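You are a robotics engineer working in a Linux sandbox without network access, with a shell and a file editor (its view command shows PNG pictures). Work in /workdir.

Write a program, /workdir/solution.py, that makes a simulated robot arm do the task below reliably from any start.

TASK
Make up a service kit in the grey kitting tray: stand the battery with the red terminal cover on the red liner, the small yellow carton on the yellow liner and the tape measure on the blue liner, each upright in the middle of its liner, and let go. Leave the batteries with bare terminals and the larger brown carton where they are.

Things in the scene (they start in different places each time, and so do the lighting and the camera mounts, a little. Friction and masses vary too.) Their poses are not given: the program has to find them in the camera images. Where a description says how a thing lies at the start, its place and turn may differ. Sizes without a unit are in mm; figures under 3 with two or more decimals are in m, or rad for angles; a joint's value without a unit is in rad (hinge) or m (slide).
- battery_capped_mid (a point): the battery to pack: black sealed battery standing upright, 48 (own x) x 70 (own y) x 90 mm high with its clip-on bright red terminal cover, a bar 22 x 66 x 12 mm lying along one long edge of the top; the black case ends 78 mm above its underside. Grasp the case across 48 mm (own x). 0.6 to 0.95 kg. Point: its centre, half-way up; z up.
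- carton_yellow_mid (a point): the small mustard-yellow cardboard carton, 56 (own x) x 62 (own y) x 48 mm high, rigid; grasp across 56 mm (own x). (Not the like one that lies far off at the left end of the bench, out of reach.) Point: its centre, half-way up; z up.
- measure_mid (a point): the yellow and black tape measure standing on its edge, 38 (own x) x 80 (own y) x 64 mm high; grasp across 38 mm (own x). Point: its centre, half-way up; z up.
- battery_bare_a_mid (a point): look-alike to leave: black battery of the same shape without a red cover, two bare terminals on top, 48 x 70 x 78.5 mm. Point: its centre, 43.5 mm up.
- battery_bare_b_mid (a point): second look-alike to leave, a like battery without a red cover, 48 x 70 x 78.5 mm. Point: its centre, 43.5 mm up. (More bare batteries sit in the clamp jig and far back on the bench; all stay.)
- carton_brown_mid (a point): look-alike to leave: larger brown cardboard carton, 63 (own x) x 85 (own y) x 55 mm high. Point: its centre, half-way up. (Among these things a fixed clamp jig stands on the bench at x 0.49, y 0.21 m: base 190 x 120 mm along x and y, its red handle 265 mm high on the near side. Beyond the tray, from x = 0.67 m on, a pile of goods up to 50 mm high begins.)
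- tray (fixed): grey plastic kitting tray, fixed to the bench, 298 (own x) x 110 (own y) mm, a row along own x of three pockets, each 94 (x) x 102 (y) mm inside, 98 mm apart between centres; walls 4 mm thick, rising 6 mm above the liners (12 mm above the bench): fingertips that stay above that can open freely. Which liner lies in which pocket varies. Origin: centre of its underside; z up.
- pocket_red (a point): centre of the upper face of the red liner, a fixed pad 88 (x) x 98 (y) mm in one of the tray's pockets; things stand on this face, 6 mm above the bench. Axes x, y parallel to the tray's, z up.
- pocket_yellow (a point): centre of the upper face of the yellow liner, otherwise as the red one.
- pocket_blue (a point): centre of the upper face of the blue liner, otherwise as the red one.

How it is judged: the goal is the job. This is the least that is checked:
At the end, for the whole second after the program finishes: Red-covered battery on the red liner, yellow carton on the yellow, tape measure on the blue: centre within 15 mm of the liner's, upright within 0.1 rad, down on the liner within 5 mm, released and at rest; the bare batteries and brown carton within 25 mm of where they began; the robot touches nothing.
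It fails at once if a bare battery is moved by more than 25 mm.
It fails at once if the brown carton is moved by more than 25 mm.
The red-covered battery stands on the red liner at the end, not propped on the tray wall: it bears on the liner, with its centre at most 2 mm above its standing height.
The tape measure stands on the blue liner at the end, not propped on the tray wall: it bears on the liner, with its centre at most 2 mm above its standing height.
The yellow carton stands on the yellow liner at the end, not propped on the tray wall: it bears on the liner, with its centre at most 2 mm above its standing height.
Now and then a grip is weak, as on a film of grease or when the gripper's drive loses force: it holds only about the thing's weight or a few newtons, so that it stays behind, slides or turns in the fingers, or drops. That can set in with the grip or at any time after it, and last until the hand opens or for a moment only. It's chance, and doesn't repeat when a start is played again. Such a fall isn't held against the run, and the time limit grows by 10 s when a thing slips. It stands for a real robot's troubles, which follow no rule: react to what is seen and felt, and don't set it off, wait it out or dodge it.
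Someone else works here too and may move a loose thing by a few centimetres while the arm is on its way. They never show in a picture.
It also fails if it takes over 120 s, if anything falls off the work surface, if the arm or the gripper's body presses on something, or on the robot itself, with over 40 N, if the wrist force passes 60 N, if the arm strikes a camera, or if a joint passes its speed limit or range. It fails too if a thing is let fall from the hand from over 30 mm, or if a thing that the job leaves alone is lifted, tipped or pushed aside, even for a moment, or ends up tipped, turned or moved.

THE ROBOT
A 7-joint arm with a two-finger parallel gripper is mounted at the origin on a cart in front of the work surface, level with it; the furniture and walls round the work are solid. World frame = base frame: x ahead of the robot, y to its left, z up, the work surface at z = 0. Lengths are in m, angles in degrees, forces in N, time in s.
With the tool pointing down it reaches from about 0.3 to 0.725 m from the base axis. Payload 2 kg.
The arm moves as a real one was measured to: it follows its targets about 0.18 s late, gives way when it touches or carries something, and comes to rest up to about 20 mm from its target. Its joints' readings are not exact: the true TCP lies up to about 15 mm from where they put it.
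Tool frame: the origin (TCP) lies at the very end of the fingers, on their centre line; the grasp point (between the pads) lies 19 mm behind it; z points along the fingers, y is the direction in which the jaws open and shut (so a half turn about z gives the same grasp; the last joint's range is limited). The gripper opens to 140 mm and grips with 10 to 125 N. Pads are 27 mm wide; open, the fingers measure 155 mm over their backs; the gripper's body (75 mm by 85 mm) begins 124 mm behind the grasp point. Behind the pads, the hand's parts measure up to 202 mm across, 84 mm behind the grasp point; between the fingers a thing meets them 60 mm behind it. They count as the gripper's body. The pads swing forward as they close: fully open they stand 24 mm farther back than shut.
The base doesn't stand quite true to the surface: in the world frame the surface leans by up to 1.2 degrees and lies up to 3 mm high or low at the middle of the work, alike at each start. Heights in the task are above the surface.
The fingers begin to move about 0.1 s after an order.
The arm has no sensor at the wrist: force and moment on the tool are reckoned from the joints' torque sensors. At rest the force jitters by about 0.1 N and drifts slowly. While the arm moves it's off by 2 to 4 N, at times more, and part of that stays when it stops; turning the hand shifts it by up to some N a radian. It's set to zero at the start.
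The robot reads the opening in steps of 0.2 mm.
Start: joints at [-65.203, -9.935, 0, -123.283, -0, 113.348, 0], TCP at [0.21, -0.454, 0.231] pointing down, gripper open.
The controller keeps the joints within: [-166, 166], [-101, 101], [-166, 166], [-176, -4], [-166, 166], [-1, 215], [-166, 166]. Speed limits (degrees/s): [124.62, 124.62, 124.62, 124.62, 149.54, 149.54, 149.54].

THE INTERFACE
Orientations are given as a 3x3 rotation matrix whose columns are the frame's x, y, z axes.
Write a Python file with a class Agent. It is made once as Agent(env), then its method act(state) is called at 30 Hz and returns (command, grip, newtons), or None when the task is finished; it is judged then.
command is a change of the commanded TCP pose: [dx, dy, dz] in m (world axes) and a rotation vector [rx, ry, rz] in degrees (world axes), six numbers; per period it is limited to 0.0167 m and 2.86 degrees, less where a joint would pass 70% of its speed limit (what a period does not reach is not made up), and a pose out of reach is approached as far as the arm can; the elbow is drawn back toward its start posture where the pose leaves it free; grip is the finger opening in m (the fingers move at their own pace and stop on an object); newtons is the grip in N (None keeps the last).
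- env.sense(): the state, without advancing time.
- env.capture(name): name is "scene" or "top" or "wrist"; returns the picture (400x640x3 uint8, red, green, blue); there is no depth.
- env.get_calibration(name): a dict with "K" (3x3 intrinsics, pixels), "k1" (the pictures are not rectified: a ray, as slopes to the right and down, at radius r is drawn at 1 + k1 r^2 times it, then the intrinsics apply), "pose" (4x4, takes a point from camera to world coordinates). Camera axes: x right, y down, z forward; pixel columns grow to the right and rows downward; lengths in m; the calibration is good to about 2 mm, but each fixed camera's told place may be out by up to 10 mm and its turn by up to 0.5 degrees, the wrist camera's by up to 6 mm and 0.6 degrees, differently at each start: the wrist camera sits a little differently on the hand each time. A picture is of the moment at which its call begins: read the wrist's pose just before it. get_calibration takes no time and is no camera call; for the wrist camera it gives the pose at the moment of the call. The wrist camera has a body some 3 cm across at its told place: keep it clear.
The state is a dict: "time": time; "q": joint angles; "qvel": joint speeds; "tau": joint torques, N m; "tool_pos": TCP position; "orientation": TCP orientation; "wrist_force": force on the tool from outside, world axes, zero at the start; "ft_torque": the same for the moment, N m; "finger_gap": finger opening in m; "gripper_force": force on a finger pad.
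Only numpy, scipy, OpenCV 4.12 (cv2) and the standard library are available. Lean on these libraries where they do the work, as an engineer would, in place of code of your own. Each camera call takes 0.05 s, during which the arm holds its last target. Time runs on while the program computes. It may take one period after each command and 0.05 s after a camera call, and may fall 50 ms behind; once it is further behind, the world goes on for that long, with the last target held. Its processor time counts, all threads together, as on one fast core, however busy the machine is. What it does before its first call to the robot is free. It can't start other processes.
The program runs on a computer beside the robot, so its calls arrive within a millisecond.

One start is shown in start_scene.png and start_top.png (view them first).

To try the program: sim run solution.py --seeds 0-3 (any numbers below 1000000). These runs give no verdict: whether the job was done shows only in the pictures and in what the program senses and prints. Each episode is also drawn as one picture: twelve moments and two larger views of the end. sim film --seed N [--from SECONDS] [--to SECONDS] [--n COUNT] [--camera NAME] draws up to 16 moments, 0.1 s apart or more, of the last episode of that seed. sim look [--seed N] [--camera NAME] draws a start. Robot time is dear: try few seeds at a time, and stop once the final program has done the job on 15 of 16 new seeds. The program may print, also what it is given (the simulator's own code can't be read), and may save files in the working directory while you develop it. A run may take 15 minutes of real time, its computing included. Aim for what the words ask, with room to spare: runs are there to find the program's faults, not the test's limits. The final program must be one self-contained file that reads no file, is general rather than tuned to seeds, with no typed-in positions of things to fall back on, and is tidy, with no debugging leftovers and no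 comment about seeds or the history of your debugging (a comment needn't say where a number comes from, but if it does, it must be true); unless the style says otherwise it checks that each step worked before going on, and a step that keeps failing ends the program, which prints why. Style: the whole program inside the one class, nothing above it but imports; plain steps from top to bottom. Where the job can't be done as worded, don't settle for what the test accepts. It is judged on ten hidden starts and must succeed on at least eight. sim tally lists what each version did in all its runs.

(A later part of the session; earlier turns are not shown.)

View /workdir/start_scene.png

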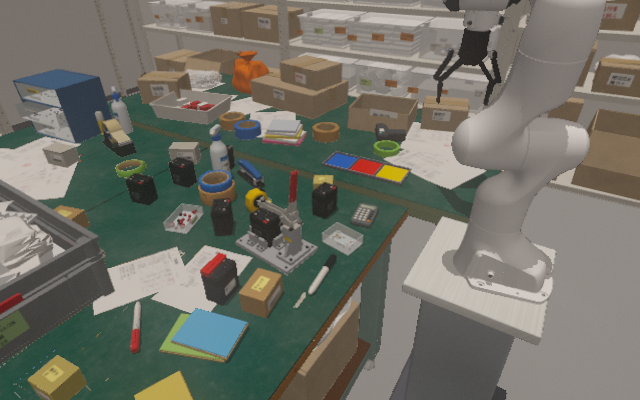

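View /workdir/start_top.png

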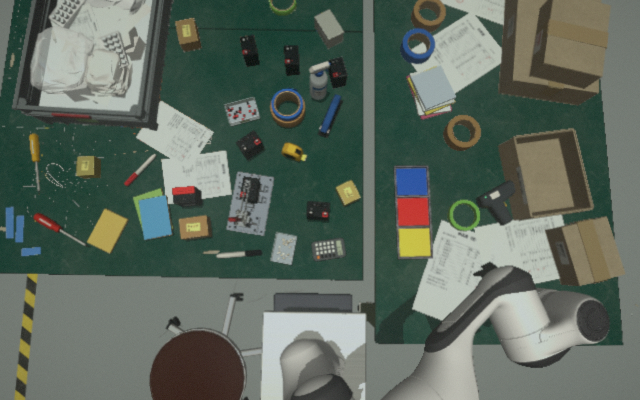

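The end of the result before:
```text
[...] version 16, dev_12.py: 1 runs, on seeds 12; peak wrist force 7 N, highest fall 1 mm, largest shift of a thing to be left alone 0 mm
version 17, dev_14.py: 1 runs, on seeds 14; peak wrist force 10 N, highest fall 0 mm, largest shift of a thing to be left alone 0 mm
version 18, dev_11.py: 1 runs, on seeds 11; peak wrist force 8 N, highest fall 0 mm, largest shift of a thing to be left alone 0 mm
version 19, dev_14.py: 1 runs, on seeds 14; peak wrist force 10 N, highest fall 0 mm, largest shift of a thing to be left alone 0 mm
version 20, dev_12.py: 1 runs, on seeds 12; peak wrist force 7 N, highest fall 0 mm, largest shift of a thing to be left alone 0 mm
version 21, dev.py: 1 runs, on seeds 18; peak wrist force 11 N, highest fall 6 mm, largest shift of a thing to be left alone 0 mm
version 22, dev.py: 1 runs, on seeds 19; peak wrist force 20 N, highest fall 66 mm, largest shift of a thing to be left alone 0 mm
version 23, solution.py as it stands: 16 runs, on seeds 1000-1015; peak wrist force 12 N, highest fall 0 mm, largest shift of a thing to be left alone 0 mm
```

View /workdir/d/m.png

View /workdir/pics/part_1_1008.png

```bash
cd /workdir; sim film --seed 1013 --camera wrist --from 15 --to 60 --n 16; cat solution.py | head -430
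```

```bash
cd /workdir; sed -n 431,900p solution.py
```

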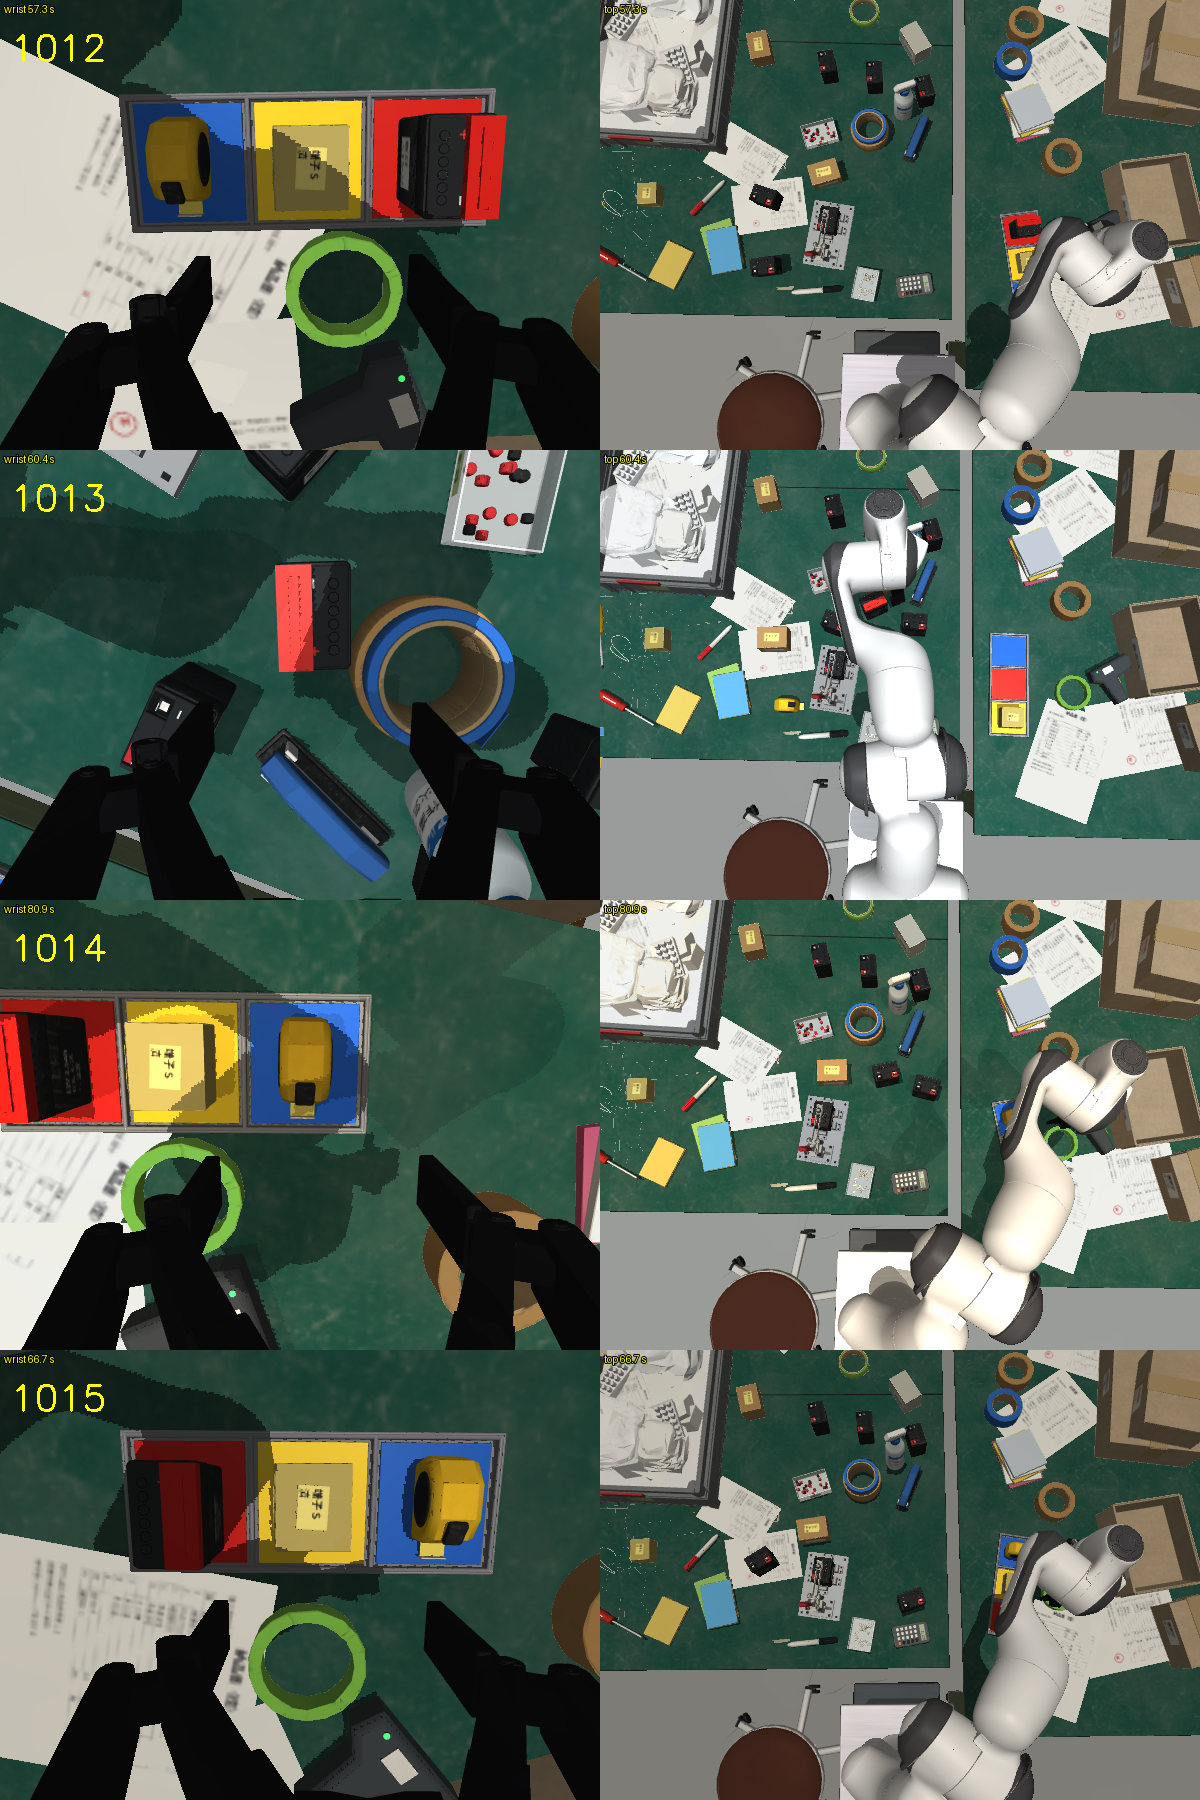

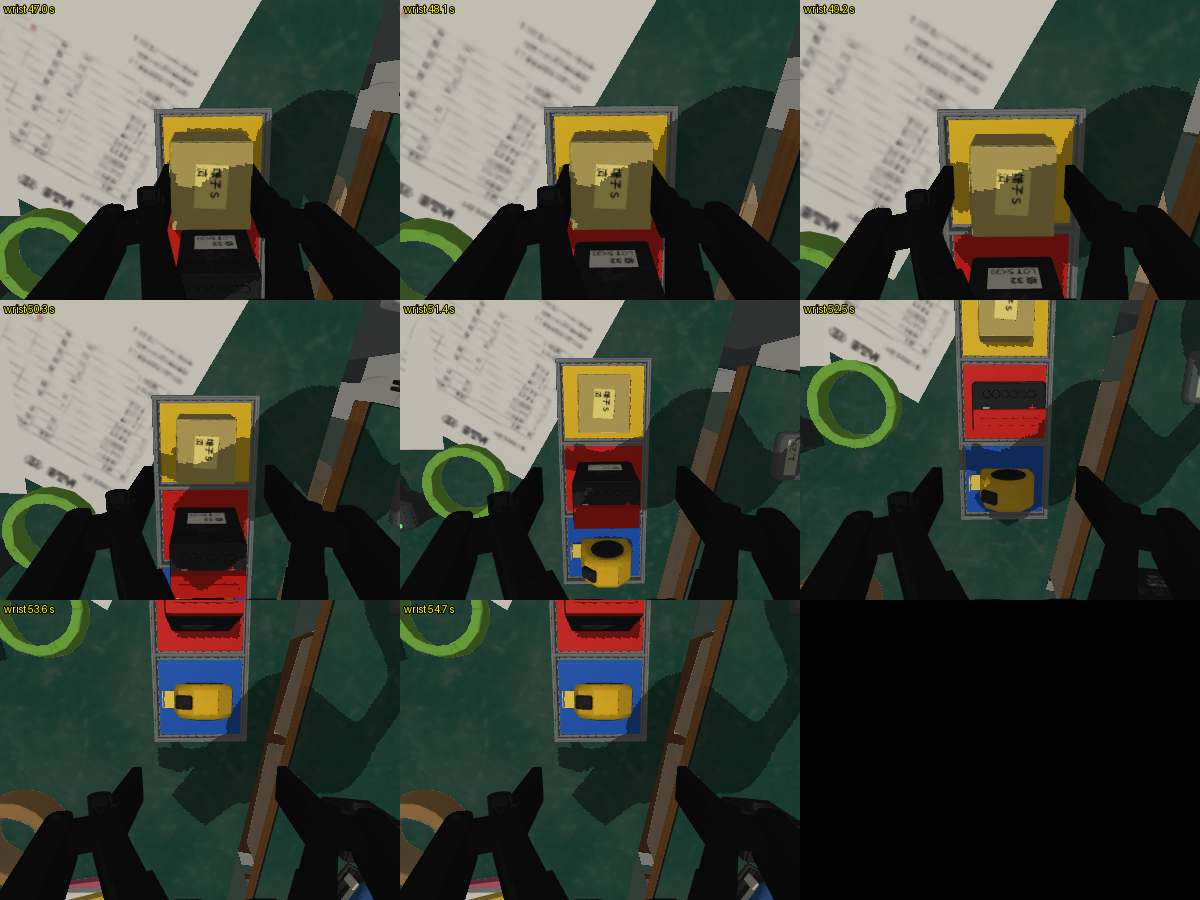

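```text
picture: /workdir/pics/part_2_1013.png
import itertools
from collections import deque
from types import SimpleNamespace

import cv2
import numpy as np
from scipy import ndimage, sparse
from scipy.optimize import least_squares
from scipy.sparse.csgraph import dijkstra
from scipy.spatial.distance import cdist
from scipy.spatial.transform import Rotation, Slerp


class Agent:
    """Packs the battery, the yellow carton and the tape measure into the tray.

    Poses are 4x4 matrices; lengths are in m unless said otherwise. Steps that
    move the robot are generators which yield one command per period.
    """

    class Setback(Exception):
        """A step did not work; the message says why."""

    RATE = 30
    ATTEMPTS = 7
    HOVER = 0.15            # TCP height for travelling empty and for looking
    CARRY = 0.045           # underside of a load: above the tray and flat clutter
    CLEAR = 0.115           # TCP height that clears every loose thing
    RELEASE = 0.03          # how much the fingers open to let go
    SEEN = 0.3              # least share of a thing's outline that must be found in a picture
    LAST_CHECK = 105        # s; later than this there is no time for a second look at the kit
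    TRIM = np.repeat((0.005, 1.5), 3)       # m, degrees: the usual size of the arm's tracking error
    CELL = 0.004            # height map of the bench
    MAP_ORIGIN = np.array([0.1, -0.75])
    MAP_SHAPE = (200, 376)
    BENCH_EDGE = 0.25       # x of the bench's near edge
    JIG_Y = 0.21            # the fixed clamp jig, as blocks: x, half length, half width, height
    JIG = ((0.49, 0.105, 0.072, 0.015),     # base
           (0.52, 0.065, 0.05, 0.045),      # brackets
           (0.52, 0.045, 0.035, 0.095),     # clamped battery
           (0.48, 0.065, 0.027, 0.155),     # clamp
           (0.415, 0.025, 0.022, 0.27))     # handle
    RESTS = Rotation.from_rotvec([(0, 0, 0), (90, 0, 0), (-90, 0, 0), (0, 90, 0), (0, -90, 0), (180, 0, 0)],
                                 degrees=True).as_matrix()      # upright, and on each other face

    def __init__(self, env):
        self.env = env
        self.things = self.make_things()
        self.cells = self.MAP_ORIGIN + self.CELL * np.moveaxis(np.indices(self.MAP_SHAPE), 0, -1)
        self.clutter = np.zeros(self.MAP_SHAPE)
        self.mount_error = np.eye(4)
        self.load = None
        self.state = env.sense()
        self.target = self.hand()
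        self.park = self.pointing_down(self.target[:3, 3], self.yaw(self.target))
        self.past_targets = deque([self.target] * 10, maxlen=10)
        self.gap, self.newtons = 0.14, 40
        self.steps = self.job()

    def act(self, state):
        self.state = state
        try:
            return next(self.steps, None)
        except self.Setback as why:
            print(f"Stopped: {why}")
            return None

    # ------------------------------------------------------------------ the job

    def job(self):
        top = self.look("top")
        self.find_tray(top)
        for thing in self.things:
            self.find_from_above(top, thing)
        self.map_clutter(top, np.ones(self.MAP_SHAPE, bool))
        self.map_bare_bench(top)
        self.calibrate_wrist_camera()
        yield from self.measure_tray()

        # Nearest first, which clears the way for the others; a hemmed-in thing waits.
        waiting, packed = list(self.things), []
        while waiting:
            waiting.sort(key=lambda t: (self.choose_grasp(t).room < 0.008,
                                        np.linalg.norm(t.pose[:2, 3] - self.tray[:2, 3])))
            packed.append(waiting.pop(0))
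            yield from self.pack(packed[-1])

        # Make sure that the earlier ones still stand as they should.
        for thing in packed[-2::-1]:
            if self.state["time"] < self.LAST_CHECK:
                yield from self.pack(thing)
        print("Kit complete.")

    def pack(self, thing):
        for attempt in itertools.count():
            try:
                yield from self.locate(thing)
                if self.is_packed(thing):
                    return
                if attempt >= self.ATTEMPTS:
                    raise self.Setback("it does not stand upright in the middle of its liner")
                yield from self.pick(thing)
                yield from self.place(thing)
            except self.Setback as why:
                print(f"{self.state['time']:.1f} s, {thing.name}: {why}")
                yield from self.recover(thing)
                if attempt >= self.ATTEMPTS:
                    raise self.Setback(f"could not pack the {thing.name}: {why}")

    def measure_tray(self):
        yaw = self.yaw(self.tray) + 90
        yaw += 180 * round((self.yaw(self.target) - yaw) / 180)
        yield from self.travel(self.viewpoint(self.tray[:3, 3], yaw))
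        self.tray, quality = self.fit(self.look("wrist"), self.liners, self.tray, (20, 20, 15, 1, 1, 5), reach=40)
        if quality < 0.4:
            raise self.Setback("the wrist camera does not see the tray where the top camera did")

    def locate(self, thing):
        """Look at the thing from close above; update its pose and the map round it."""
        if thing.lost:
            yield from self.travel(self.park)
            self.find_from_above(self.look("top"), thing)
        for _ in range(2):
            expected, yaw = thing.pose[:3, 3], self.yaw(self.target)
            if np.linalg.norm(expected[:2] - self.target[:2, 3]) > 0.12 and not thing.fallen:
                yaw = self.yaw(self.choose_grasp(thing).hand)
            yield from self.travel(self.viewpoint(expected, yaw))
            view = self.look("wrist")
            pose, quality = self.search(view, thing, expected, 0.2)
            if quality < self.SEEN:
                thing.lost, thing.fallen = thing.fallen, True
                raise self.Setback("not seen where it was expected")
            thing.pose, thing.lost = pose, False
            if np.linalg.norm(pose[:2, 3] - expected[:2]) < 0.05:
                break
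        if self.is_near_liner(thing):
            self.update_tray(view)
        nearby = np.linalg.norm(self.cells - pose[:2, 3], axis=-1) < 0.14
        self.map_clutter(view, nearby & (ndimage.maximum_filter(self.height_map(thing), 21) > 0))

    def pick(self, thing):
        grasp = self.choose_grasp(thing)
        if grasp.room < 0.001:
            raise self.Setback("no room for the fingers")
        rise = thing.pose[2, 3] + self.half_height(thing) + 0.015 - grasp.hand[2, 3]
        yield from self.travel(self.raised(grasp.hand, max(rise, self.CLEAR - grasp.hand[2, 3])), grasp.opening)
        yield from self.move(self.raised(grasp.hand, rise), 0.1, limit=12)
        yield from self.wait(0.2)

        # A last look before the fingers go down: someone may have moved it.
        pose, quality = self.fit(self.look("wrist"), thing.parts, thing.pose, (10, 10, 4, 0, 0, 8), reach=16)
        allowed = 0.022 if self.leans(grasp.hand) else np.clip(grasp.room, 0.012, 0.022)
        if quality < self.SEEN or np.linalg.norm(pose[:2, 3] - thing.pose[:2, 3]) > allowed:
            raise self.Setback("it has moved")
        hand = pose @ np.linalg.inv(thing.pose) @ grasp.hand
        thing.pose = pose
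        yield from self.move(self.raised(hand, rise - 0.005), 0.1)
        yield from self.settle()
        yield from self.move(hand, 0.07, limit=10)
        yield from self.settle()

        yield from self.set_fingers(0, thing.newtons)
        if abs(self.state["finger_gap"] - grasp.width) > 0.007:
            raise self.Setback(f"the fingers closed to {1000 * self.state['finger_gap']:.0f} mm")
        self.load = SimpleNamespace(thing=thing, width=self.state["finger_gap"], origin=pose[:2, 3],
                                    held=np.linalg.inv(hand) @ pose, quality=None, slipping=False, abandoned=False)
        # A leaning hand sets down leaning the other way, which gives the thing a quarter turn.
        swing = -90 * np.sign(hand[2, 0]) * self.leans(hand)
        self.load.rest = self.nearest_rest(hand @ self.pose(degrees=(0, swing, 0)) @ self.load.held)
        self.check_load(adopt=True)
        yield from self.move(self.raised(hand, self.CARRY), 0.1)
        yield from self.wait(0.15)
        self.check_load()
        if self.leans(hand):
            yield from self.straighten()

    def place(self, thing):
        seat = self.choose_seat(thing)
        yield from self.travel(self.raised(self.hand_for(seat), self.CARRY))
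        self.update_tray(self.check_load(adopt=True))
        hand = self.hand_for(seat)
        yield from self.move(self.raised(hand, 0.016), 0.06, limit=15)
        yield from self.settle()
        if not (yield from self.touch_down(hand[2, 3], 0.03)):
            raise self.Setback("it did not come to bear on the liner")
        yield from self.let_go()

    def recover(self, thing):
        """Put down what is still held, without letting it fall, and rise clear."""
        if self.load:
            thing.fallen, self.load.abandoned = True, True
            try:
                if self.is_holding() and not self.can_put_down():
                    yield from self.travel(self.raised(self.hand_for(self.choose_seat(thing)), self.CARRY))
            except self.Setback:
                if self.is_holding():
                    raise
            underside = (self.target @ self.load.held)[2, 3] - self.half_height(thing)
            yield from self.touch_down(self.target[2, 3] - underside + 0.014, 0.05)
        yield from self.let_go()

    def touch_down(self, height, speed):
        """Lower the hand to about that height, until the surface stops it and pushes back."""
        forces, heights = [], []
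        while self.is_holding() and self.target[2, 3] > height - 0.045 and self.hand()[2, 3] > height - 0.016:
            yield self.command(self.raised(self.target, -speed / self.RATE), trim=(1, 1, 0))
            forces.append(self.state["wrist_force"][2])
            heights.append(self.state["tool_pos"][2])
            if len(forces) > 9 and min(forces[-3:]) > np.median(forces[:7]) + 4.5 and np.ptp(heights[-4:]) < 0.001:
                return True
        return False

    def let_go(self):
        """Open the fingers, rise clear of what they held and point straight down."""
        if self.load:
            thing = self.load.thing
            if self.is_holding():
                thing.pose = self.hand() @ self.load.held
            thing.pose[2, 3] = self.half_height(thing)
        self.load = None
        if self.gap == 0:
            gap = min(self.state["finger_gap"] + self.RELEASE, 0.14)
            yield from self.set_fingers(gap)
            if self.state["finger_gap"] < gap - 0.012:
                raise self.Setback("the fingers do not open")
        yield from self.straighten()

    def straighten(self):
        yield from self.move(self.raised(self.target, max(self.CLEAR - self.target[2, 3], 0)), 0.11)
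        if self.leans(self.target):
            yield from self.move(self.pointing_down(self.target[:3, 3], self.yaw(self.target)), 0.1)

    # ------------------------------------------------------------------ checks

    def is_holding(self):
        return self.state["finger_gap"] > 0.025

    def feel_load(self):
        """Give up the carry if the load is gone, or if the grip is failing and it can be put down here."""
        if not self.is_holding():
            raise self.Setback("it slipped out of the fingers")
        if (self.state["gripper_force"] < 0.5 * self.newtons
                or abs(self.state["finger_gap"] - self.load.width) > 0.004):
            self.load.slipping = True
        if self.load.slipping and not self.load.abandoned and self.can_put_down():
            raise self.Setback("the grip is slipping")

    def check_load(self, adopt=False):
        """See whether the load still sits in the hand as it did; returns the picture."""
        load, view = self.load, self.look("wrist")
        in_hand = SimpleNamespace(**{**vars(view), "pose": np.linalg.inv(self.hand()) @ view.pose})
        held, quality = self.fit(in_hand, load.thing.parts, load.held, (8, 1, 4, 0, 0, 1), reach=14)
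        shift = np.linalg.norm(held[:3, 3] - load.held[:3, 3])
        if load.quality is None:        # just gripped: later pictures are compared with this one
            load.quality = quality
        elif shift > 0.009 or quality < 0.4 * load.quality:
            load.slipping = True
        if adopt and quality > self.SEEN and not load.slipping:
            load.held = held
        load.thing.pose = self.hand() @ load.held
        self.feel_load()
        return view

    def can_put_down(self):
        """Is the load over its old place, its liner, or bare bench with room for the hand?"""
        thing, pose = self.load.thing, self.target @ self.load.held
        places = self.load.origin, self.liner_pose(thing)[:2, 3]
        if any(np.linalg.norm(pose[:2, 3] - place) < 0.015 for place in places):
            return True
        lowered = self.raised(self.target, self.half_height(thing) - pose[2, 3])
        room = self.room(self.apply(lowered, self.hand_points(self.load.width + self.RELEASE)), self.obstacles(thing))
        return room > 0.015 and self.bare[self.footprint(pose, thing.size / 2 + 0.012)].mean() > 0.95

    def is_near_liner(self, thing):
        return np.linalg.norm(thing.pose[:2, 3] - self.liner_pose(thing)[:2, 3]) < 0.05

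    def is_packed(self, thing):
        """Upright, in the middle of its liner and nowhere over a wall."""
        on_liner = np.linalg.inv(self.liner_pose(thing)) @ thing.pose
        corners = self.apply(on_liner, np.vstack([part[0] for part in thing.parts]))
        middle = self.apply(on_liner, thing.middle)
        return (on_liner[2, 2] > 0.9 and np.linalg.norm(middle[:2]) < 0.009
                and np.all(np.abs(corners[:, :2]) < (0.046, 0.050)))

    # ---------------------------------------------------------------- planning

    def choose_grasp(self, thing):
        """The grasp with most room round the hand, preferring a deep, central one across own x.

        On a thing that is not upright the hand leans toward its top, if there is room for that.
        """
        obstacles = self.obstacles(thing)
        centre, own_z = thing.pose[:3, 3], thing.pose[:3, 2]
        half = self.half_height(thing)
        options = []
        for axis, sign in itertools.product(range(3), (1, -1)):
            jaws = sign * thing.pose[:3, axis]
            if abs(jaws[2]) > 0.5:
                continue
            above = self.pointing_down(centre, self.azimuth(jaws) + 90)
            hands = [(self.raised(above, max(0.02 - half, half - 0.062) + up) @ self.pose((along, 0, 0)),
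                      -0.15 * (up + abs(along))) for up in (0, 0.01) for along in (0, -0.009, 0.009)]
            if own_z[2] < 0.5 and axis < 2:
                for lean in (-45, 45):
                    hand = self.raised(above, max(0.025 - half, 0)) @ self.pose(degrees=(0, lean, 0))
                    if own_z[2] < -0.5 or hand[:3, 2] @ own_z < 0:
                        hands.append((hand, 0.02))
            for (hand, bonus), spare in itertools.product(hands, (0.015, 0.011, 0.008)):
                if not self.is_reachable(hand):
                    continue
                opening = thing.size[axis] + 2 * spare
                room = self.room(self.apply(hand, self.hand_points(opening)), obstacles)
                merit = (min(room - 0.002, spare) + 0.03 * min(room, 0.04) - max(0.006, thing.crosswise) * (axis > 0)
                         + (bonus if bonus < 0 or room > 0.006 else 0) - (self.leans(hand) and room < 0.006)
                         - 1e-5 * abs(self.wrist_turn(hand) - self.wrist_turn(self.target)))
                options.append(SimpleNamespace(hand=hand, opening=opening, width=thing.size[axis],
                                               room=room, merit=merit))
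        if not options:
            raise self.Setback(f"the {thing.name} is out of reach")
        return max(options, key=lambda option: option.merit)

    def choose_seat(self, thing):
        """The load's pose on its liner, turned so that the hand has room."""
        obstacles = self.obstacles(thing)
        rest = self.load.rest
        options = []
        for turn in (0, 90, 180, 270):
            seat = self.pose((0, 0, np.abs(rest[2]) @ thing.size / 2), (0, 0, turn)) @ self.pose(turn=rest)
            seat[:2, 3] -= (seat[:3, :3] @ thing.middle)[:2]
            hand = self.hand_for(seat)
            room = self.room(self.apply(hand, self.hand_points(self.load.width + self.RELEASE)), obstacles)
            if rest[2, 2] > 0.5:        # it fits best with own y along the pocket
                awkward = abs(seat[0, 1]) * thing.crosswise
            else:                       # the next grasp leans toward its top, and must be in reach
                wrist = self.apply(self.liner_pose(thing) @ seat, np.array([0, 0, 0.25]))
                awkward = 0.02 * abs(seat[0, 2]) + 0.03 * (not 0.41 < np.linalg.norm(wrist[:2]) < 0.73)
            options.append((min(room, 0.014) - awkward - (not self.is_reachable(hand))
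                            - 1e-5 * abs(self.wrist_turn(hand) - self.wrist_turn(self.target)), seat))
        return max(options, key=lambda option: option[0])[1]

    def hand_for(self, seat):
        return self.liner_pose(self.load.thing) @ seat @ np.linalg.inv(self.load.held)

    def is_reachable(self, hand):
        if not self.leans(hand):
            return abs(self.wrist_turn(hand)) < 150
        wrist = self.apply(hand, np.array([0, 0, -0.35]))
        return abs(self.wrist_turn(hand)) < 125 and 0.4 < np.linalg.norm(wrist[:2]) < 0.74

    def plan_route(self, goal):
        """Waypoints to the goal that stay low and go round tall things where they can."""
        start, load = self.target, self.load
        turn = self.pose(degrees=(0, 0, -self.yaw(start)))[:3, :3] @ start[:3, :3]
        body = self.hand_points(max(self.state["finger_gap"], self.gap)) @ turn.T
        lowest = min(start[2, 3], goal[2, 3])
        if load:
            carried = self.apply(load.held, self.box(*np.outer(load.thing.size, (-530, 0, 530)))) @ turn.T
            body, lowest = np.vstack([body, carried]), self.CARRY - carried[:, 2].min()
        heights = cv2.dilate(self.height_map(load.thing if load else None, leeway=0.025),
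                             cv2.getStructuringElement(cv2.MORPH_ELLIPSE, (13, 13)))

        def needed(xy, yaw):
            c, s = np.cos(np.radians(yaw)), np.sin(np.radians(yaw))
            spots = xy[..., None, :] + body[:, :2] @ np.array([[c, s], [-s, c]])
            i, j = np.moveaxis(np.rint((spots - self.MAP_ORIGIN) / self.CELL).astype(int), -1, 0)
            under = heights[np.clip(i, 0, self.MAP_SHAPE[0] - 1), np.clip(j, 0, self.MAP_SHAPE[1] - 1)]
            return np.maximum((under - body[:, 2]).max(-1) + 0.02, lowest)

        ends = np.array([(*T[:2, 3], self.azimuth(T[:3, 3]) - self.wrist_turn(T)) for T in (start, goal)])
        if np.linalg.norm(ends[1, :2] - ends[0, :2]) < 0.1:
            path = np.linspace(*ends, 20)
        else:
            path = self.cheapest_path(ends, lambda xy, yaw: needed(xy, yaw) - lowest)

        # Heights: level over each obstacle, with ramps before and after it.
        run = np.r_[0, np.cumsum(np.linalg.norm(np.diff(path, axis=0) * (1, 1, 0.001), axis=1))]
        z = np.array([needed(point[:2], point[2]) for point in path])
        z = (z - 1.5 * np.maximum(np.abs(run - run[:, None]) - 0.02, 0)).max(1)
        if not load:
            z = np.maximum(z, np.interp(run, (0, run[-1] + 1e-9), (min(start[2, 3], self.HOVER), goal[2, 3])))
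        route = [self.pose((x, y, h), (0, 0, yaw)) @ self.pose(turn=turn) for (x, y, yaw), h in zip(path, z)]
        return route + ([goal] if load else [self.raised(goal, z[-1] - goal[2, 3])])

    def cheapest_path(self, ends, climb):
        """Smoothed shortest path over x, y and yaw, on which height costs extra."""
        step = np.array([0.016, 0.016, 15])
        low = np.array([min(0.28, *ends[:, 0]), min(ends[:, 1]) - 0.16, min(ends[:, 2]) - 75])
        high = np.array([0.72, max(ends[:, 1]) + 0.16, max(ends[:, 2]) + 75])
        nodes = np.stack(np.meshgrid(*map(np.arange, low, high, step), indexing="ij"), -1)
        shape = nodes.shape[:3]
        x, y, yaw = np.moveaxis(nodes, -1, 0)
        cost = 1 + 60 * np.stack([climb(nodes[:, :, 0, :2], angle) for angle in yaw[0, 0]], -1)
        cost += 150 * np.maximum(self.BENCH_EDGE + 0.095 - x, 0)
        cost += 1000 * np.maximum(np.hypot(x, y) - 0.71, 0)
        cost += 100 * (np.abs(np.degrees(np.arctan2(y, x)) - yaw) > 150)
        index = np.arange(cost.size).reshape(shape)
        links = []
        for offset in ((1, 0, 0), (0, 1, 0), (1, 1, 0), (1, -1, 0), (0, 0, 1)):
            a = tuple(slice(max(-d, 0), n - max(d, 0)) for d, n in zip(offset, shape))
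            b = tuple(slice(max(d, 0), n - max(-d, 0)) for d, n in zip(offset, shape))
            weight = (cost[a] + cost[b]) * np.linalg.norm(np.multiply(offset, (1, 1, 1.5)))
            links.append((weight.ravel(), index[a].ravel(), index[b].ravel()))
        weight, a, b = map(np.concatenate, zip(*links))
        graph = sparse.csr_matrix((weight, (a, b)), shape=(cost.size, cost.size))
        node, last = (np.ravel_multi_index(np.rint((end - low) / step).astype(int), shape, mode="clip")
                      for end in ends)
        towards_goal = dijkstra(graph, directed=False, indices=last, return_predecessors=True)[1]
        path = [ends[0]]
        while node != last and towards_goal[node] != last:
            node = towards_goal[node]
            path.append(nodes.reshape(-1, 3)[node])
        path = np.pad(path + [ends[1]], ((4, 4), (0, 0)), mode="edge")
        return ndimage.gaussian_filter1d(path, 1.5, axis=0, mode="nearest")

    def viewpoint(self, position, yaw):
        """Hand pose from which the fingers hide nothing near the position."""
        above = self.pointing_down((*position[:2], self.HOVER), yaw)
        if abs(self.wrist_turn(above)) > 145:
            above = above @ self.pose(degrees=(0, 0, 180))
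        hand = above @ self.pose((0.05, 0, 0))
        radius = np.linalg.norm(hand[:2, 3])
        hand[:2, 3] *= np.clip(radius, 0.31, 0.725) / radius
        return hand

    def height_map(self, without, leeway=0):
        """How high things stand on the bench. Those yet to be packed get leeway, as they may be moved."""
        heights = self.clutter.copy()
        for x, half_x, half_y, height in self.JIG:
            under = np.all(np.abs(self.cells - (x, self.JIG_Y)) < (half_x, half_y), axis=-1)
            heights[under] = np.maximum(heights[under], height)
```

```text
        for thing in self.things:
            if thing is not without:
                under = self.footprint(thing.pose, thing.size / 2 + leeway * (not self.is_near_liner(thing)))
                heights[under] = np.maximum(heights[under], 2 * self.half_height(thing) + 0.006)
        return heights

    def obstacles(self, without):
        heights = self.height_map(without)
        return np.c_[self.cells[heights > 0], heights[heights > 0]]

    def footprint(self, pose, half_size):
        corners = self.apply(pose, self.box(*np.outer(half_size, (-1000, 1000))))[:, :2]
        cells = np.rint((corners - self.MAP_ORIGIN) / self.CELL).astype(np.int32)
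        mask = np.zeros(self.MAP_SHAPE, np.uint8)
        return cv2.fillConvexPoly(mask, cv2.convexHull(cells[:, ::-1].copy()), 1) > 0

    @staticmethod
    def room(points, obstacles):
        """Least distance from the points to the obstacle columns (x, y, height)."""
        near = obstacles[np.all((obstacles[:, :2] > points[:, :2].min(0) - 0.04)
                                & (obstacles[:, :2] < points[:, :2].max(0) + 0.04), axis=1)]
        above = np.maximum(points[:, 2:] - near[:, 2], 0)
        return np.sqrt((cdist(points[:, :2], near[:, :2], "sqeuclidean") + above ** 2).min(initial=1))

    # ------------------------------------------------------------------ shapes

    def make_things(self):
        """Each thing is drawn as convex parts of one colour each. It is found by its main part."""
        def prism(half_width, profile):
            return np.array([(x, y, z) for x in (-half_width, half_width) for y, z in profile]) / 1000

        def thing(name, liner, size, newtons, crosswise, main, parts, middle=(0, 0, 0)):
            return SimpleNamespace(name=name, liner=liner, size=np.array(size) / 1000, newtons=newtons,
                                   crosswise=crosswise, main=main, parts=parts, middle=np.array(middle) / 1000,
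                                   pose=None, fallen=False, lost=False)

        case = np.vstack([
            prism(11.5, [(-30, -32), (32, -32), (32, 2), (29, 14), (15, 32), (-15, 32), (-30, 10), (-33, -10)]),
            prism(17.5, [(-26, -32), (30, -32), (26, 12), (13, 24), (-13, 24), (-28, 8)])])
        return [
            thing("battery", "red", (48, 70, 90), 80, 0.004, 0,
                  [(self.box((2, 24), (-33, 33), (33, 45)), "red"),
                   (self.box((-24, 24), (-35, 35), (-45, 33)), "black")]),
            thing("carton", "yellow", (56, 62, 48), 40, 0.001, 0,
                  [(self.box((-28, 28), (-31, 31), (-24, 24)), "mustard")]),
            thing("tape measure", "blue", (38, 66, 64), 50, 0.012, 1,
                  [(prism(6.5, [(14, 28), (18, 32), (30, 16), (27, 11)]), "black"), (case, "gold"),
                   (self.box((-10, 10), (33, 47), (-30, -28)), "yellow")], middle=(0, 6, 0))]

    def hand_parts(self, gap):
        """Fingers and their links as convex parts in the tool frame."""
        half = 500 * gap
        tip = np.sqrt(100 ** 2 - (half - 5) ** 2) - 100
        parts = []
        for side in (-1, 1):
            parts.append(self.box((-14, 14), side * np.array([half, half + 9]), (tip, tip - 75)))
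            parts.append(np.vstack([self.box((-20, 20), side * np.array([half, half + 33]), (tip - 70,)),
                                    self.box((-20, 20), (side * 10, side * 65), (-150,))]))
        return parts

    def hand_points(self, gap):
        """Points on the outside of the hand, its camera and the wrist, in the tool frame."""
        parts = self.hand_parts(gap)
        middles = [(part[:4] + part[4:]) / 2 for part in parts] + [(part[::2] + part[1::2]) / 2 for part in parts[::2]]
        return np.vstack(parts + middles + [self.box((-38, 38), (-43, 0, 43), (-143,)),
                                            self.box((-92, -74, -56), (-9, 9, 27), (-205,)),
                                            self.box((-45, 0, 45), (-45, 0, 45), (-240,)),
                                            self.box((-60, 0, 60), (-60, 0, 60), (-300,)),
                                            self.box(range(-120, 121, 40), range(-120, 121, 40), (-350,))])

    def nearest_rest(self, pose):
        return max(self.RESTS, key=lambda rest: rest[2] @ pose[2, :3])

    def liner_pose(self, thing):
        return self.tray @ self.pose(self.liner_offsets[thing.liner])

    @staticmethod
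    def half_height(thing):
        return np.abs(thing.pose[2, :3]) @ thing.size / 2

    # ------------------------------------------------------------------ seeing

    def look(self, camera):
        """Take a picture and sort its pixels by colour."""
        self.state = self.env.sense()
        hand, calibration = self.hand(), self.env.get_calibration(camera)
        view = self.make_view(self.env.capture(camera), calibration)
        if camera == "wrist":
            view.pose = hand @ self.mount_error @ np.linalg.inv(hand) @ view.pose
            for part in self.hand_parts(self.state["finger_gap"]):
                self.blank(view.clear, self.project(view, self.apply(hand, part)))
            view.clear = cv2.erode(view.clear, np.ones((5, 5)))
        return view

    @staticmethod
    def make_view(image, calibration):
        rgb = image.astype(np.float32)
        soft = cv2.GaussianBlur(rgb, (0, 0), 0.6)
        hue, sat, val = cv2.split(cv2.cvtColor(soft, cv2.COLOR_RGB2HSV))
        chroma = sat * val
        reddish = (hue < 14) | (hue > 345)
        red = reddish & (sat > 0.42) & (chroma > 55)        # fainter red is glow on something black
        yellow = (hue > 39) & (hue < 72) & (sat > 0.25) & (val > 35)
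        black = (val < 85) & (soft[..., 1] - soft[..., 0] < 3 + 0.14 * val) & (chroma < 8 + 0.2 * val)
        masks = dict(red=red, black=black | (reddish & ~red & (val < 110)),
                     yellow=yellow, mustard=yellow & (sat < 0.56), gold=yellow & (sat > 0.45) & (chroma > 45),
                     blue=(hue > 208) & (hue < 240) & (sat > 0.4) & (val > 50),
                     brown=(hue > 14) & (hue <= 39) & (sat > 0.3) & (val > 35),
                     bare=((hue > 125) & (hue < 185) & (sat > 0.15)) | ((sat < 0.15) & (val > 185)))
        colour = {name: mask.astype(np.float32) for name, mask in masks.items()}
        colour["shade"] = -np.log(val + 10)
        return SimpleNamespace(rgb=rgb, colour=colour, clear=np.ones_like(val), **calibration)

    def calibrate_wrist_camera(self):
        """Find how the camera really sits on the hand from where it sees the open fingertips."""
        view = self.look("wrist")
        view.pose = np.linalg.inv(self.hand()) @ view.pose
        view.clear[:] = 1
        view.clear[292:] = 0
        tips = [(np.vstack([self.box((-11, 11), (side * 70, side * 76.5), (-24,)),
                            self.box((-11, 13), (side * 70, side * 78), (-64,))]), "shade") for side in (-1, 1)]
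        seen, quality = self.fit(view, tips, np.eye(4), (6, 6, 4, 0, 0, 0.6), reach=22)
        if quality < 0.3:
            raise self.Setback("the wrist camera does not see the fingertips")
        self.mount_error = np.linalg.inv(seen)

    def find_tray(self, view):
        """The tray is a red, a yellow and a blue patch of a liner's size in a row."""
        names = ("red", "yellow", "blue")
        liner = self.box((-44, 44), (-49, 49), (0,))
        patches = [[spot for spot, area in self.blobs(view, name, 0.006)
                    if 0.45 < area / self.area(view, liner + spot) < 1.3] for name in names]
        best = 0.3
        for row in map(np.array, itertools.product(*patches)):
            distances = cdist(row, row)
            if abs(distances.max() - 0.196) > 0.03 or abs(distances.sum() / 2 - 0.392) > 0.05:
                continue
            first, last = np.unravel_index(distances.argmax(), (3, 3))
            offsets = {name: (0.098 * ((i == last) - 1.0 * (i == first)), 0, 0) for i, name in enumerate(names)}
            liners = [(liner + offsets[name], name) for name in names]
            guess = self.pose(row.mean(0), (0, 0, self.azimuth(row[last] - row[first])))
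            pose, quality = self.fit(view, liners, guess, (20, 20, 0, 0, 0, 10), reach=4)
            if quality > best:
                best, self.tray, self.liners, self.liner_offsets = quality, pose, liners, offsets
        if best == 0.3:
            raise self.Setback("the top camera does not see the tray")

    def update_tray(self, view):
        """Correct the tray's pose from this view, so that the arm's errors here cancel out."""
        clear = view.clear.copy()
        for thing in self.things:
            self.blank(clear, self.project(view, self.apply(thing.pose, self.box(*np.outer(thing.size, (-540, 540))))))
        tray, quality = self.fit(SimpleNamespace(**{**vars(view), "clear": clear}), self.liners, self.tray,
                                 (6, 6, 2, 0, 0, 1), reach=14)
        if quality > 0.5:
            self.tray = tray

    def find_from_above(self, view, thing):
        pose, quality = self.search(view, thing, np.zeros(3), 0.75)
        if quality < self.SEEN:
            raise self.Setback(f"the top camera does not see the {thing.name}")
        thing.pose = pose

    def search(self, view, thing, near, radius):
        """The pose, within the radius, that best explains the patches of the thing's colours."""
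        guesses = []
        for corners, colour in thing.parts if thing.fallen else [thing.parts[thing.main]]:
            for rest in self.RESTS if thing.fallen else self.RESTS[:1]:
                resting = self.pose((0, 0, np.abs(rest[2]) @ thing.size / 2), turn=rest)
                middle = self.apply(resting, corners).mean(0)
                for spot, area in self.blobs(view, colour, middle[2]):
                    if np.linalg.norm(spot[:2] - near[:2]) > radius or spot[0] < self.BENCH_EDGE:
                        continue
                    for yaw in range(0, 360, 15):
                        pose = self.pose(spot, (0, 0, yaw)) @ self.pose(-middle) @ resting
                        if 0.45 < area / self.area(view, self.apply(pose, corners)) < 1.7:
                            guesses.append((self.contrast(view, self.outline(view, thing.parts, pose))[0], pose))
        guesses = [pose for _, pose in sorted(guesses, key=lambda guess: -guess[0])][:30 if thing.fallen else 8]
        found = [self.fit(view, thing.parts, guess, (15, 15, 5, 0, 0, 15), reach=6) for guess in guesses]
        if thing.pose is not None:
            rest = self.nearest_rest(thing.pose)
            level = self.pose(thing.pose[:3, 3], (0, 0, self.yaw(thing.pose @ self.pose(turn=rest.T))))
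            pose, quality = self.fit(view, thing.parts, level @ self.pose(turn=rest), (15, 15, 4, 0, 0, 10), reach=12)
            found.append((pose, 1.05 * quality))        # in doubt, it is still as it was
        found = [(pose, quality * self.plausibility(view, thing, pose)) for pose, quality in found]
        return max(found, key=lambda f: f[1], default=(None, 0))

    def plausibility(self, view, thing, pose):
        """A weight for a pose: its main colour must show, its place be free, a carton's label be on its top."""
        corners, colour = thing.parts[thing.main]
        inside = self.project(view, self.apply(pose, 0.75 * corners + 0.25 * corners.mean(0)))
        if self.sample(view.colour[colour], inside[None]).mean() < 0.3:
            return 0
        if any(np.linalg.norm(other.pose[:2, 3] - pose[:2, 3]) < 0.035
               for other in self.things if other is not thing and other.pose is not None):
            return 0
        weight = 1 + 0.05 * pose[2, 2]
        if thing.fallen and thing.name == "carton":
            top = self.apply(pose, np.array([0, 0, thing.size[2] / 2]))
            sight = view.pose[:3, 3] - top
            if pose[:3, 2] @ sight > 0.15 * np.linalg.norm(sight):
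                label = self.project(view, self.apply(pose, self.box(range(-11, 12), range(-11, 12), (24,))))[None]
                ink = cv2.morphologyEx(view.colour["shade"], cv2.MORPH_TOPHAT, np.ones((7, 7)))
                red, _, blue = self.sample(view.rgb, label).mean((0, 1))
                weight *= 1.15 if self.sample(ink, label).mean() > 0.012 and blue < 0.88 * red else 0.8
        return weight

    def blobs(self, view, colour, z):
        """Place and pixel area of each patch of the colour, taken to lie at height z."""
        mask = cv2.morphologyEx(view.colour[colour].astype(np.uint8), cv2.MORPH_OPEN, np.ones((3, 3)))
        for contour in cv2.findContours(mask, cv2.RETR_EXTERNAL, cv2.CHAIN_APPROX_SIMPLE)[0]:
            moments = cv2.moments(cv2.convexHull(contour))
            if moments["m00"] > 40:
                spot = self.unproject(view, (moments["m10"] / moments["m00"], moments["m01"] / moments["m00"]), z)
                yield spot, moments["m00"] + cv2.arcLength(contour, True) / 2

    def area(self, view, points):
        return cv2.contourArea(cv2.convexHull(self.project(view, points).astype(np.float32)))

    def outline(self, view, parts, pose):
        """For each part: points on its visible outline, their pixels, outward normals, its colour."""
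        found, clear = [], view.clear.copy()
        eye = self.apply(np.linalg.inv(pose), view.pose[:3, 3])
        for corners, colour in sorted(parts, key=lambda part: np.linalg.norm(part[0].mean(0) - eye)):
            uv = self.project(view, self.apply(pose, corners))
            a = cv2.convexHull(uv.astype(np.float32), returnPoints=False)[:, 0]
            b = np.roll(a, -1)
            sides = uv[b] - uv[a]
            lengths = np.linalg.norm(sides, axis=1)
            starts = np.r_[0, np.cumsum(lengths)]
            along = np.arange(0.5, starts[-1], max(1.5, starts[-1] / 100))
            k = np.searchsorted(starts, along) - 1
            share = ((along - starts[k]) / lengths[k])[:, None]
            points = corners[a[k]] * (1 - share) + corners[b[k]] * share
            normals = sides[k, ::-1] * (1, -1) / lengths[k, None]
            pixels = self.project(view, self.apply(pose, points))
            keep = self.sample(clear, pixels[None])[0] > 0.99
            if keep.any():
                found.append((points[keep], pixels[keep], normals[keep], view.colour[colour]))
            self.blank(clear, uv)
        return found

    def contrast(self, view, outline, shifts=np.zeros((1, 2))):
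        """How much more of its colour lies inside the outline than outside, for each image shift."""
        total, count = np.zeros(len(shifts)), 1
        for _, pixels, normals, colour in outline:
            at = pixels + shifts[:, None]
            for width in (1.5, 4):
                step = self.sample(colour, at - width * normals) - self.sample(colour, at + width * normals)
                total += np.clip(step, -0.6, 0.6).sum(1)
            count += len(pixels)
        return total / count

    def fit(self, view, parts, guess, sigma, reach):
        """Pull the model's outline on to the edges in the picture.

        sigma: how far the guess may be out (mm, degrees); reach: how far to search (pixels).
        Returns the pose and the share of the outline that lies on an edge of the right colour.
        """
        scale = np.multiply(sigma, (0.001, 0.001, 0.001, 1, 1, 1))
        shifts = np.indices((2 * reach + 1,) * 2).reshape(2, -1).T - reach
        shifts = shifts[np.all(shifts % (1 + reach // 12) == 0, axis=1)]
        merit = self.contrast(view, self.outline(view, parts, guess), shifts) - 1e-3 * np.hypot(*shifts.T)
        shift, pose, x = shifts[merit.argmax()], guess, np.zeros(6)

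        for width in (7, 4, 2.5, 2.5):
            offsets = np.arange(-width, width + 0.1, 0.5)
            rows = [np.zeros((0, 9))]
            for points, pixels, normals, colour in self.outline(view, parts, pose):
                n = normals[:, None]
                line = (pixels + shift)[:, None] + offsets[:, None] * n
                step = self.sample(colour, line - 1.5 * n) - self.sample(colour, line + 1.5 * n)
                edge = np.linalg.norm(self.sample(view.rgb, line - 0.7 * n)
                                      - self.sample(view.rgb, line + 0.7 * n), axis=-1)
                merit = np.minimum(step, 0.8) * np.sqrt(edge) * np.exp(-0.5 * (offsets / width) ** 2)
                best = np.arange(len(points)), merit.argmax(1)
                rows.append(np.c_[points, normals, line[best], step[best], self.sample(colour, line).min(1) == 1])
            rows = np.vstack(rows)
            edges = rows[rows[:, 7] > 0.3]
            if len(edges) < 12:
                return guess, 0

            def misfit(x):
                pixels = self.project(view, self.apply(self.nudged(guess, x * scale), edges[:, :3]))
                return ((pixels - edges[:, 5:7]) * edges[:, 3:5]).sum(1)

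            x = least_squares(lambda x: np.r_[np.arcsinh(misfit(x) * 4 / width) * width / 4, 2 * x],
                              x, method="lm", ftol=1e-3, xtol=1e-3).x
            pose, shift = self.nudged(guess, x * scale), 0
        # Where the background has the part's own colour, a missing edge counts only half.
        return pose, np.exp(-0.5 * (misfit(x) / 1.2) ** 2).sum() / (len(rows) - 0.5 * rows[:, 8].sum())

    def map_clutter(self, view, region):
        """Enter the tall things that must be left alone into the height map, where the view shows them."""
        def solid(mask, heights):
            pixels = 2 * int(0.008 * view.K[0, 0] / view.pose[2, 3]) + 1
            columns = self.on_map(view, cv2.morphologyEx(mask, cv2.MORPH_CLOSE, np.ones((pixels, pixels))), heights)
            return cv2.morphologyEx(columns.astype(np.uint8), cv2.MORPH_OPEN, np.ones((5, 5)))

        batteries = np.maximum(view.colour["black"], view.colour["red"])
        anything = np.max([batteries, view.colour["brown"], view.colour["yellow"]], axis=0)
        heights = np.maximum(0.085 * solid(batteries, (0.04, 0.075)), 0.06 * solid(anything, (0.03, 0.052)))
        for thing in self.things:
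            heights[self.footprint(thing.pose, thing.size / 2 + 0.012)] = 0
        heights[self.footprint(self.tray, np.array([0.18, 0.086, 0]))] = 0
        heights = ndimage.grey_opening(heights, 3)
        region = region & self.on_map(view, view.clear, (0.03, 0.075))
        self.clutter[region] = heights[region]

    def map_bare_bench(self, view):
        self.bare = self.on_map(view, view.colour["bare"], (0,))
        for thing in self.things:
            self.bare |= self.footprint(thing.pose, thing.size / 2 + 0.012)

    def on_map(self, view, mask, heights):
        """The map cells over which the picture's mask is set at all of these heights."""
        spots = [np.dstack([self.cells, np.full(self.MAP_SHAPE, z)]) for z in heights]
        return np.all([self.sample(mask, self.project(view, spot)) > 0.5 for spot in spots], axis=0)

    def project(self, view, points):
        p = (points - view.pose[:3, 3]) @ view.pose[:3, :3]
        slope = p[..., :2] / np.maximum(p[..., 2:], 0.01)
        r2 = np.minimum((slope ** 2).sum(-1, keepdims=True), 2)
        return slope * (1 + view.k1 * r2) * np.diag(view.K)[:2] + view.K[:2, 2]

    @staticmethod
    def unproject(view, pixel, z):
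        slope = cv2.undistortPoints(np.array([[pixel]], float), view.K, np.array([view.k1, 0, 0, 0]))
        ray = view.pose[:3, :3] @ np.append(slope, 1)
        return view.pose[:3, 3] + ray * (z - view.pose[2, 3]) / ray[2]

    @staticmethod
    def sample(image, pixels):
        return cv2.remap(image, pixels.astype(np.float32), None, cv2.INTER_LINEAR)

    @staticmethod
    def blank(mask, pixels):
        cv2.fillConvexPoly(mask, cv2.convexHull(np.rint(pixels).astype(np.int32)), 0)

    # ------------------------------------------------------------------ moving

    def command(self, target, trim=(1, 1, 1)):
        """One period's command. On the trimmed axes it also works off the arm's sag and friction."""
        error = self.tracking_error()
        small = np.clip(error, -self.TRIM, self.TRIM) * np.r_[trim, [max(trim)] * 3]
        large = (error - np.clip(error, -3 * self.TRIM, 3 * self.TRIM)) * min(trim)
        step = self.difference(target, self.target) + 0.09 * (small + large)
        self.target = target
        self.past_targets.append(target)
        return step, self.gap, self.newtons

    def tracking_error(self):
        """From the hand to where it should be by now, given that it follows late."""
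        return np.mean([self.difference(self.past_targets[i], self.hand()) for i in (0, 3, 6)], axis=0)

    def travel(self, goal, gap=0.1):
        if not self.load:
            self.gap = gap
        yield from self.follow(self.plan_route(goal), 0.25 if self.load else 0.35, 25)
        yield from self.wait(0.25)

    def move(self, goal, speed, limit=25):
        yield from self.follow([goal], speed, limit)

    def follow(self, route, speed, limit):
        """Move smoothly through the poses; stop if the force changes by over the limit (N)."""
        route = np.array([self.target] + route)
        turns = Rotation.from_matrix(route[:, :3, :3])
        times = np.hypot(np.linalg.norm(np.diff(route[:, :3, 3], axis=0), axis=1) / speed,
                         np.linalg.norm((turns[1:] * turns[:-1].inv()).as_rotvec(degrees=True) / (32, 32, 75), axis=1))
        times = np.r_[0, np.cumsum(times + 1e-6)]
        clock = np.clip(np.arange(-4, times[-1] * self.RATE + 5) / self.RATE, 0, times[-1])
        positions = np.array([np.interp(clock, times, axis) for axis in route[:, :3, 3].T]).T
        positions = ndimage.uniform_filter1d(positions, 9, axis=0, mode="nearest")
        clock = np.clip(ndimage.uniform_filter1d(clock, 9, mode="nearest"), 0, times[-1])
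        force, lowest, boost = self.state["wrist_force"], positions[:, 2].min(), 0
        for i, (position, turn) in enumerate(zip(positions, Slerp(times, turns)(clock).as_matrix())):
            if self.load and self.load.slipping:        # it may hang lower now: cross tall things higher
                boost = min(boost + 0.004, 0.04, position[2] - lowest)
            yield self.command(self.pose(position + (0, 0, boost), turn=turn))
            if np.any(np.abs(self.tracking_error()) > 7 * self.TRIM):
                yield from self.settle(2.5)
            if np.linalg.norm(self.state["wrist_force"] - force) > limit:
                yield from self.recoil()
                raise self.Setback("the hand met something")
            if self.load:
                self.feel_load()
                if i % 10 == 9:
                    self.check_load()

    def recoil(self):
        """Take the target back to where the hand is."""
        back = self.difference(self.hand(), self.target)
        periods = int(np.linalg.norm(back[:3]) / 0.012) + 1
        for _ in range(periods):
            yield self.command(self.nudged(self.target, back / periods), trim=(0, 0, 0))
        yield from self.wait(0.2, trim=(0, 0, 0))

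    def settle(self, seconds=1):
        """Wait for the arm to come to its target."""
        calm = 0
        for _ in range(int(seconds * self.RATE)):
            yield self.command(self.target)
            error = np.linalg.norm(self.difference(self.target, self.hand())[:3] * (1, 1, 0.5))
            calm = calm + 1 if error < 0.0025 else 0
            if calm == 3:
                return
        if error > 0.01:
            raise self.Setback("the arm does not reach its target")

    def wait(self, seconds, trim=(1, 1, 1)):
        for _ in range(round(seconds * self.RATE)):
            yield self.command(self.target, trim)

    def set_fingers(self, gap, newtons=40):
        """Order an opening and wait until the fingers have stopped."""
        self.gap, self.newtons = gap, newtons
        gaps = []
        while len(gaps) < 10 or np.ptp(gaps[-5:]) > 0.0005 and len(gaps) < 2 * self.RATE:
            yield self.command(self.target, trim=(0, 0, 0))
            gaps.append(self.state["finger_gap"])

    # ---------------------------------------------------------------- geometry

    def hand(self):
        return self.pose(self.state["tool_pos"], turn=self.state["orientation"])

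    @staticmethod
    def pose(position=(0, 0, 0), degrees=(0, 0, 0), turn=None):
        T = np.eye(4)
        T[:3, :3] = cv2.Rodrigues(np.radians(np.array(degrees, float)))[0] if turn is None else turn
        T[:3, 3] = position
        return T

    def pointing_down(self, position, yaw):
        return self.pose(position, (0, 0, yaw)) @ self.pose(degrees=(180, 0, 0))

    def raised(self, pose, dz):
        return self.pose((0, 0, dz)) @ pose

    def nudged(self, pose, change):
        return self.pose(pose[:3, 3] + change[:3], change[3:]) @ self.pose(turn=pose[:3, :3])

    @staticmethod
    def difference(a, b):
        """The shift and turn (degrees) that take pose b to pose a."""
        return np.r_[a[:3, 3] - b[:3, 3], Rotation.from_matrix(a[:3, :3] @ b[:3, :3].T).as_rotvec(degrees=True)]

    @staticmethod
    def apply(pose, points):
        return points @ pose[:3, :3].T + pose[:3, 3]

    @staticmethod
    def box(xs, ys, zs):
        """All points with these coordinates, given in mm."""
        return np.array(list(itertools.product(xs, ys, zs)), float) / 1000

    @staticmethod
    def azimuth(vector):
        return np.degrees(np.arctan2(vector[1], vector[0]))

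    def yaw(self, pose):
        return self.azimuth(pose[:3, 0])

    @staticmethod
    def leans(hand):
        return hand[2, 2] > -0.95

    def wrist_turn(self, hand):
        """About what the last joint reads with the hand there."""
```

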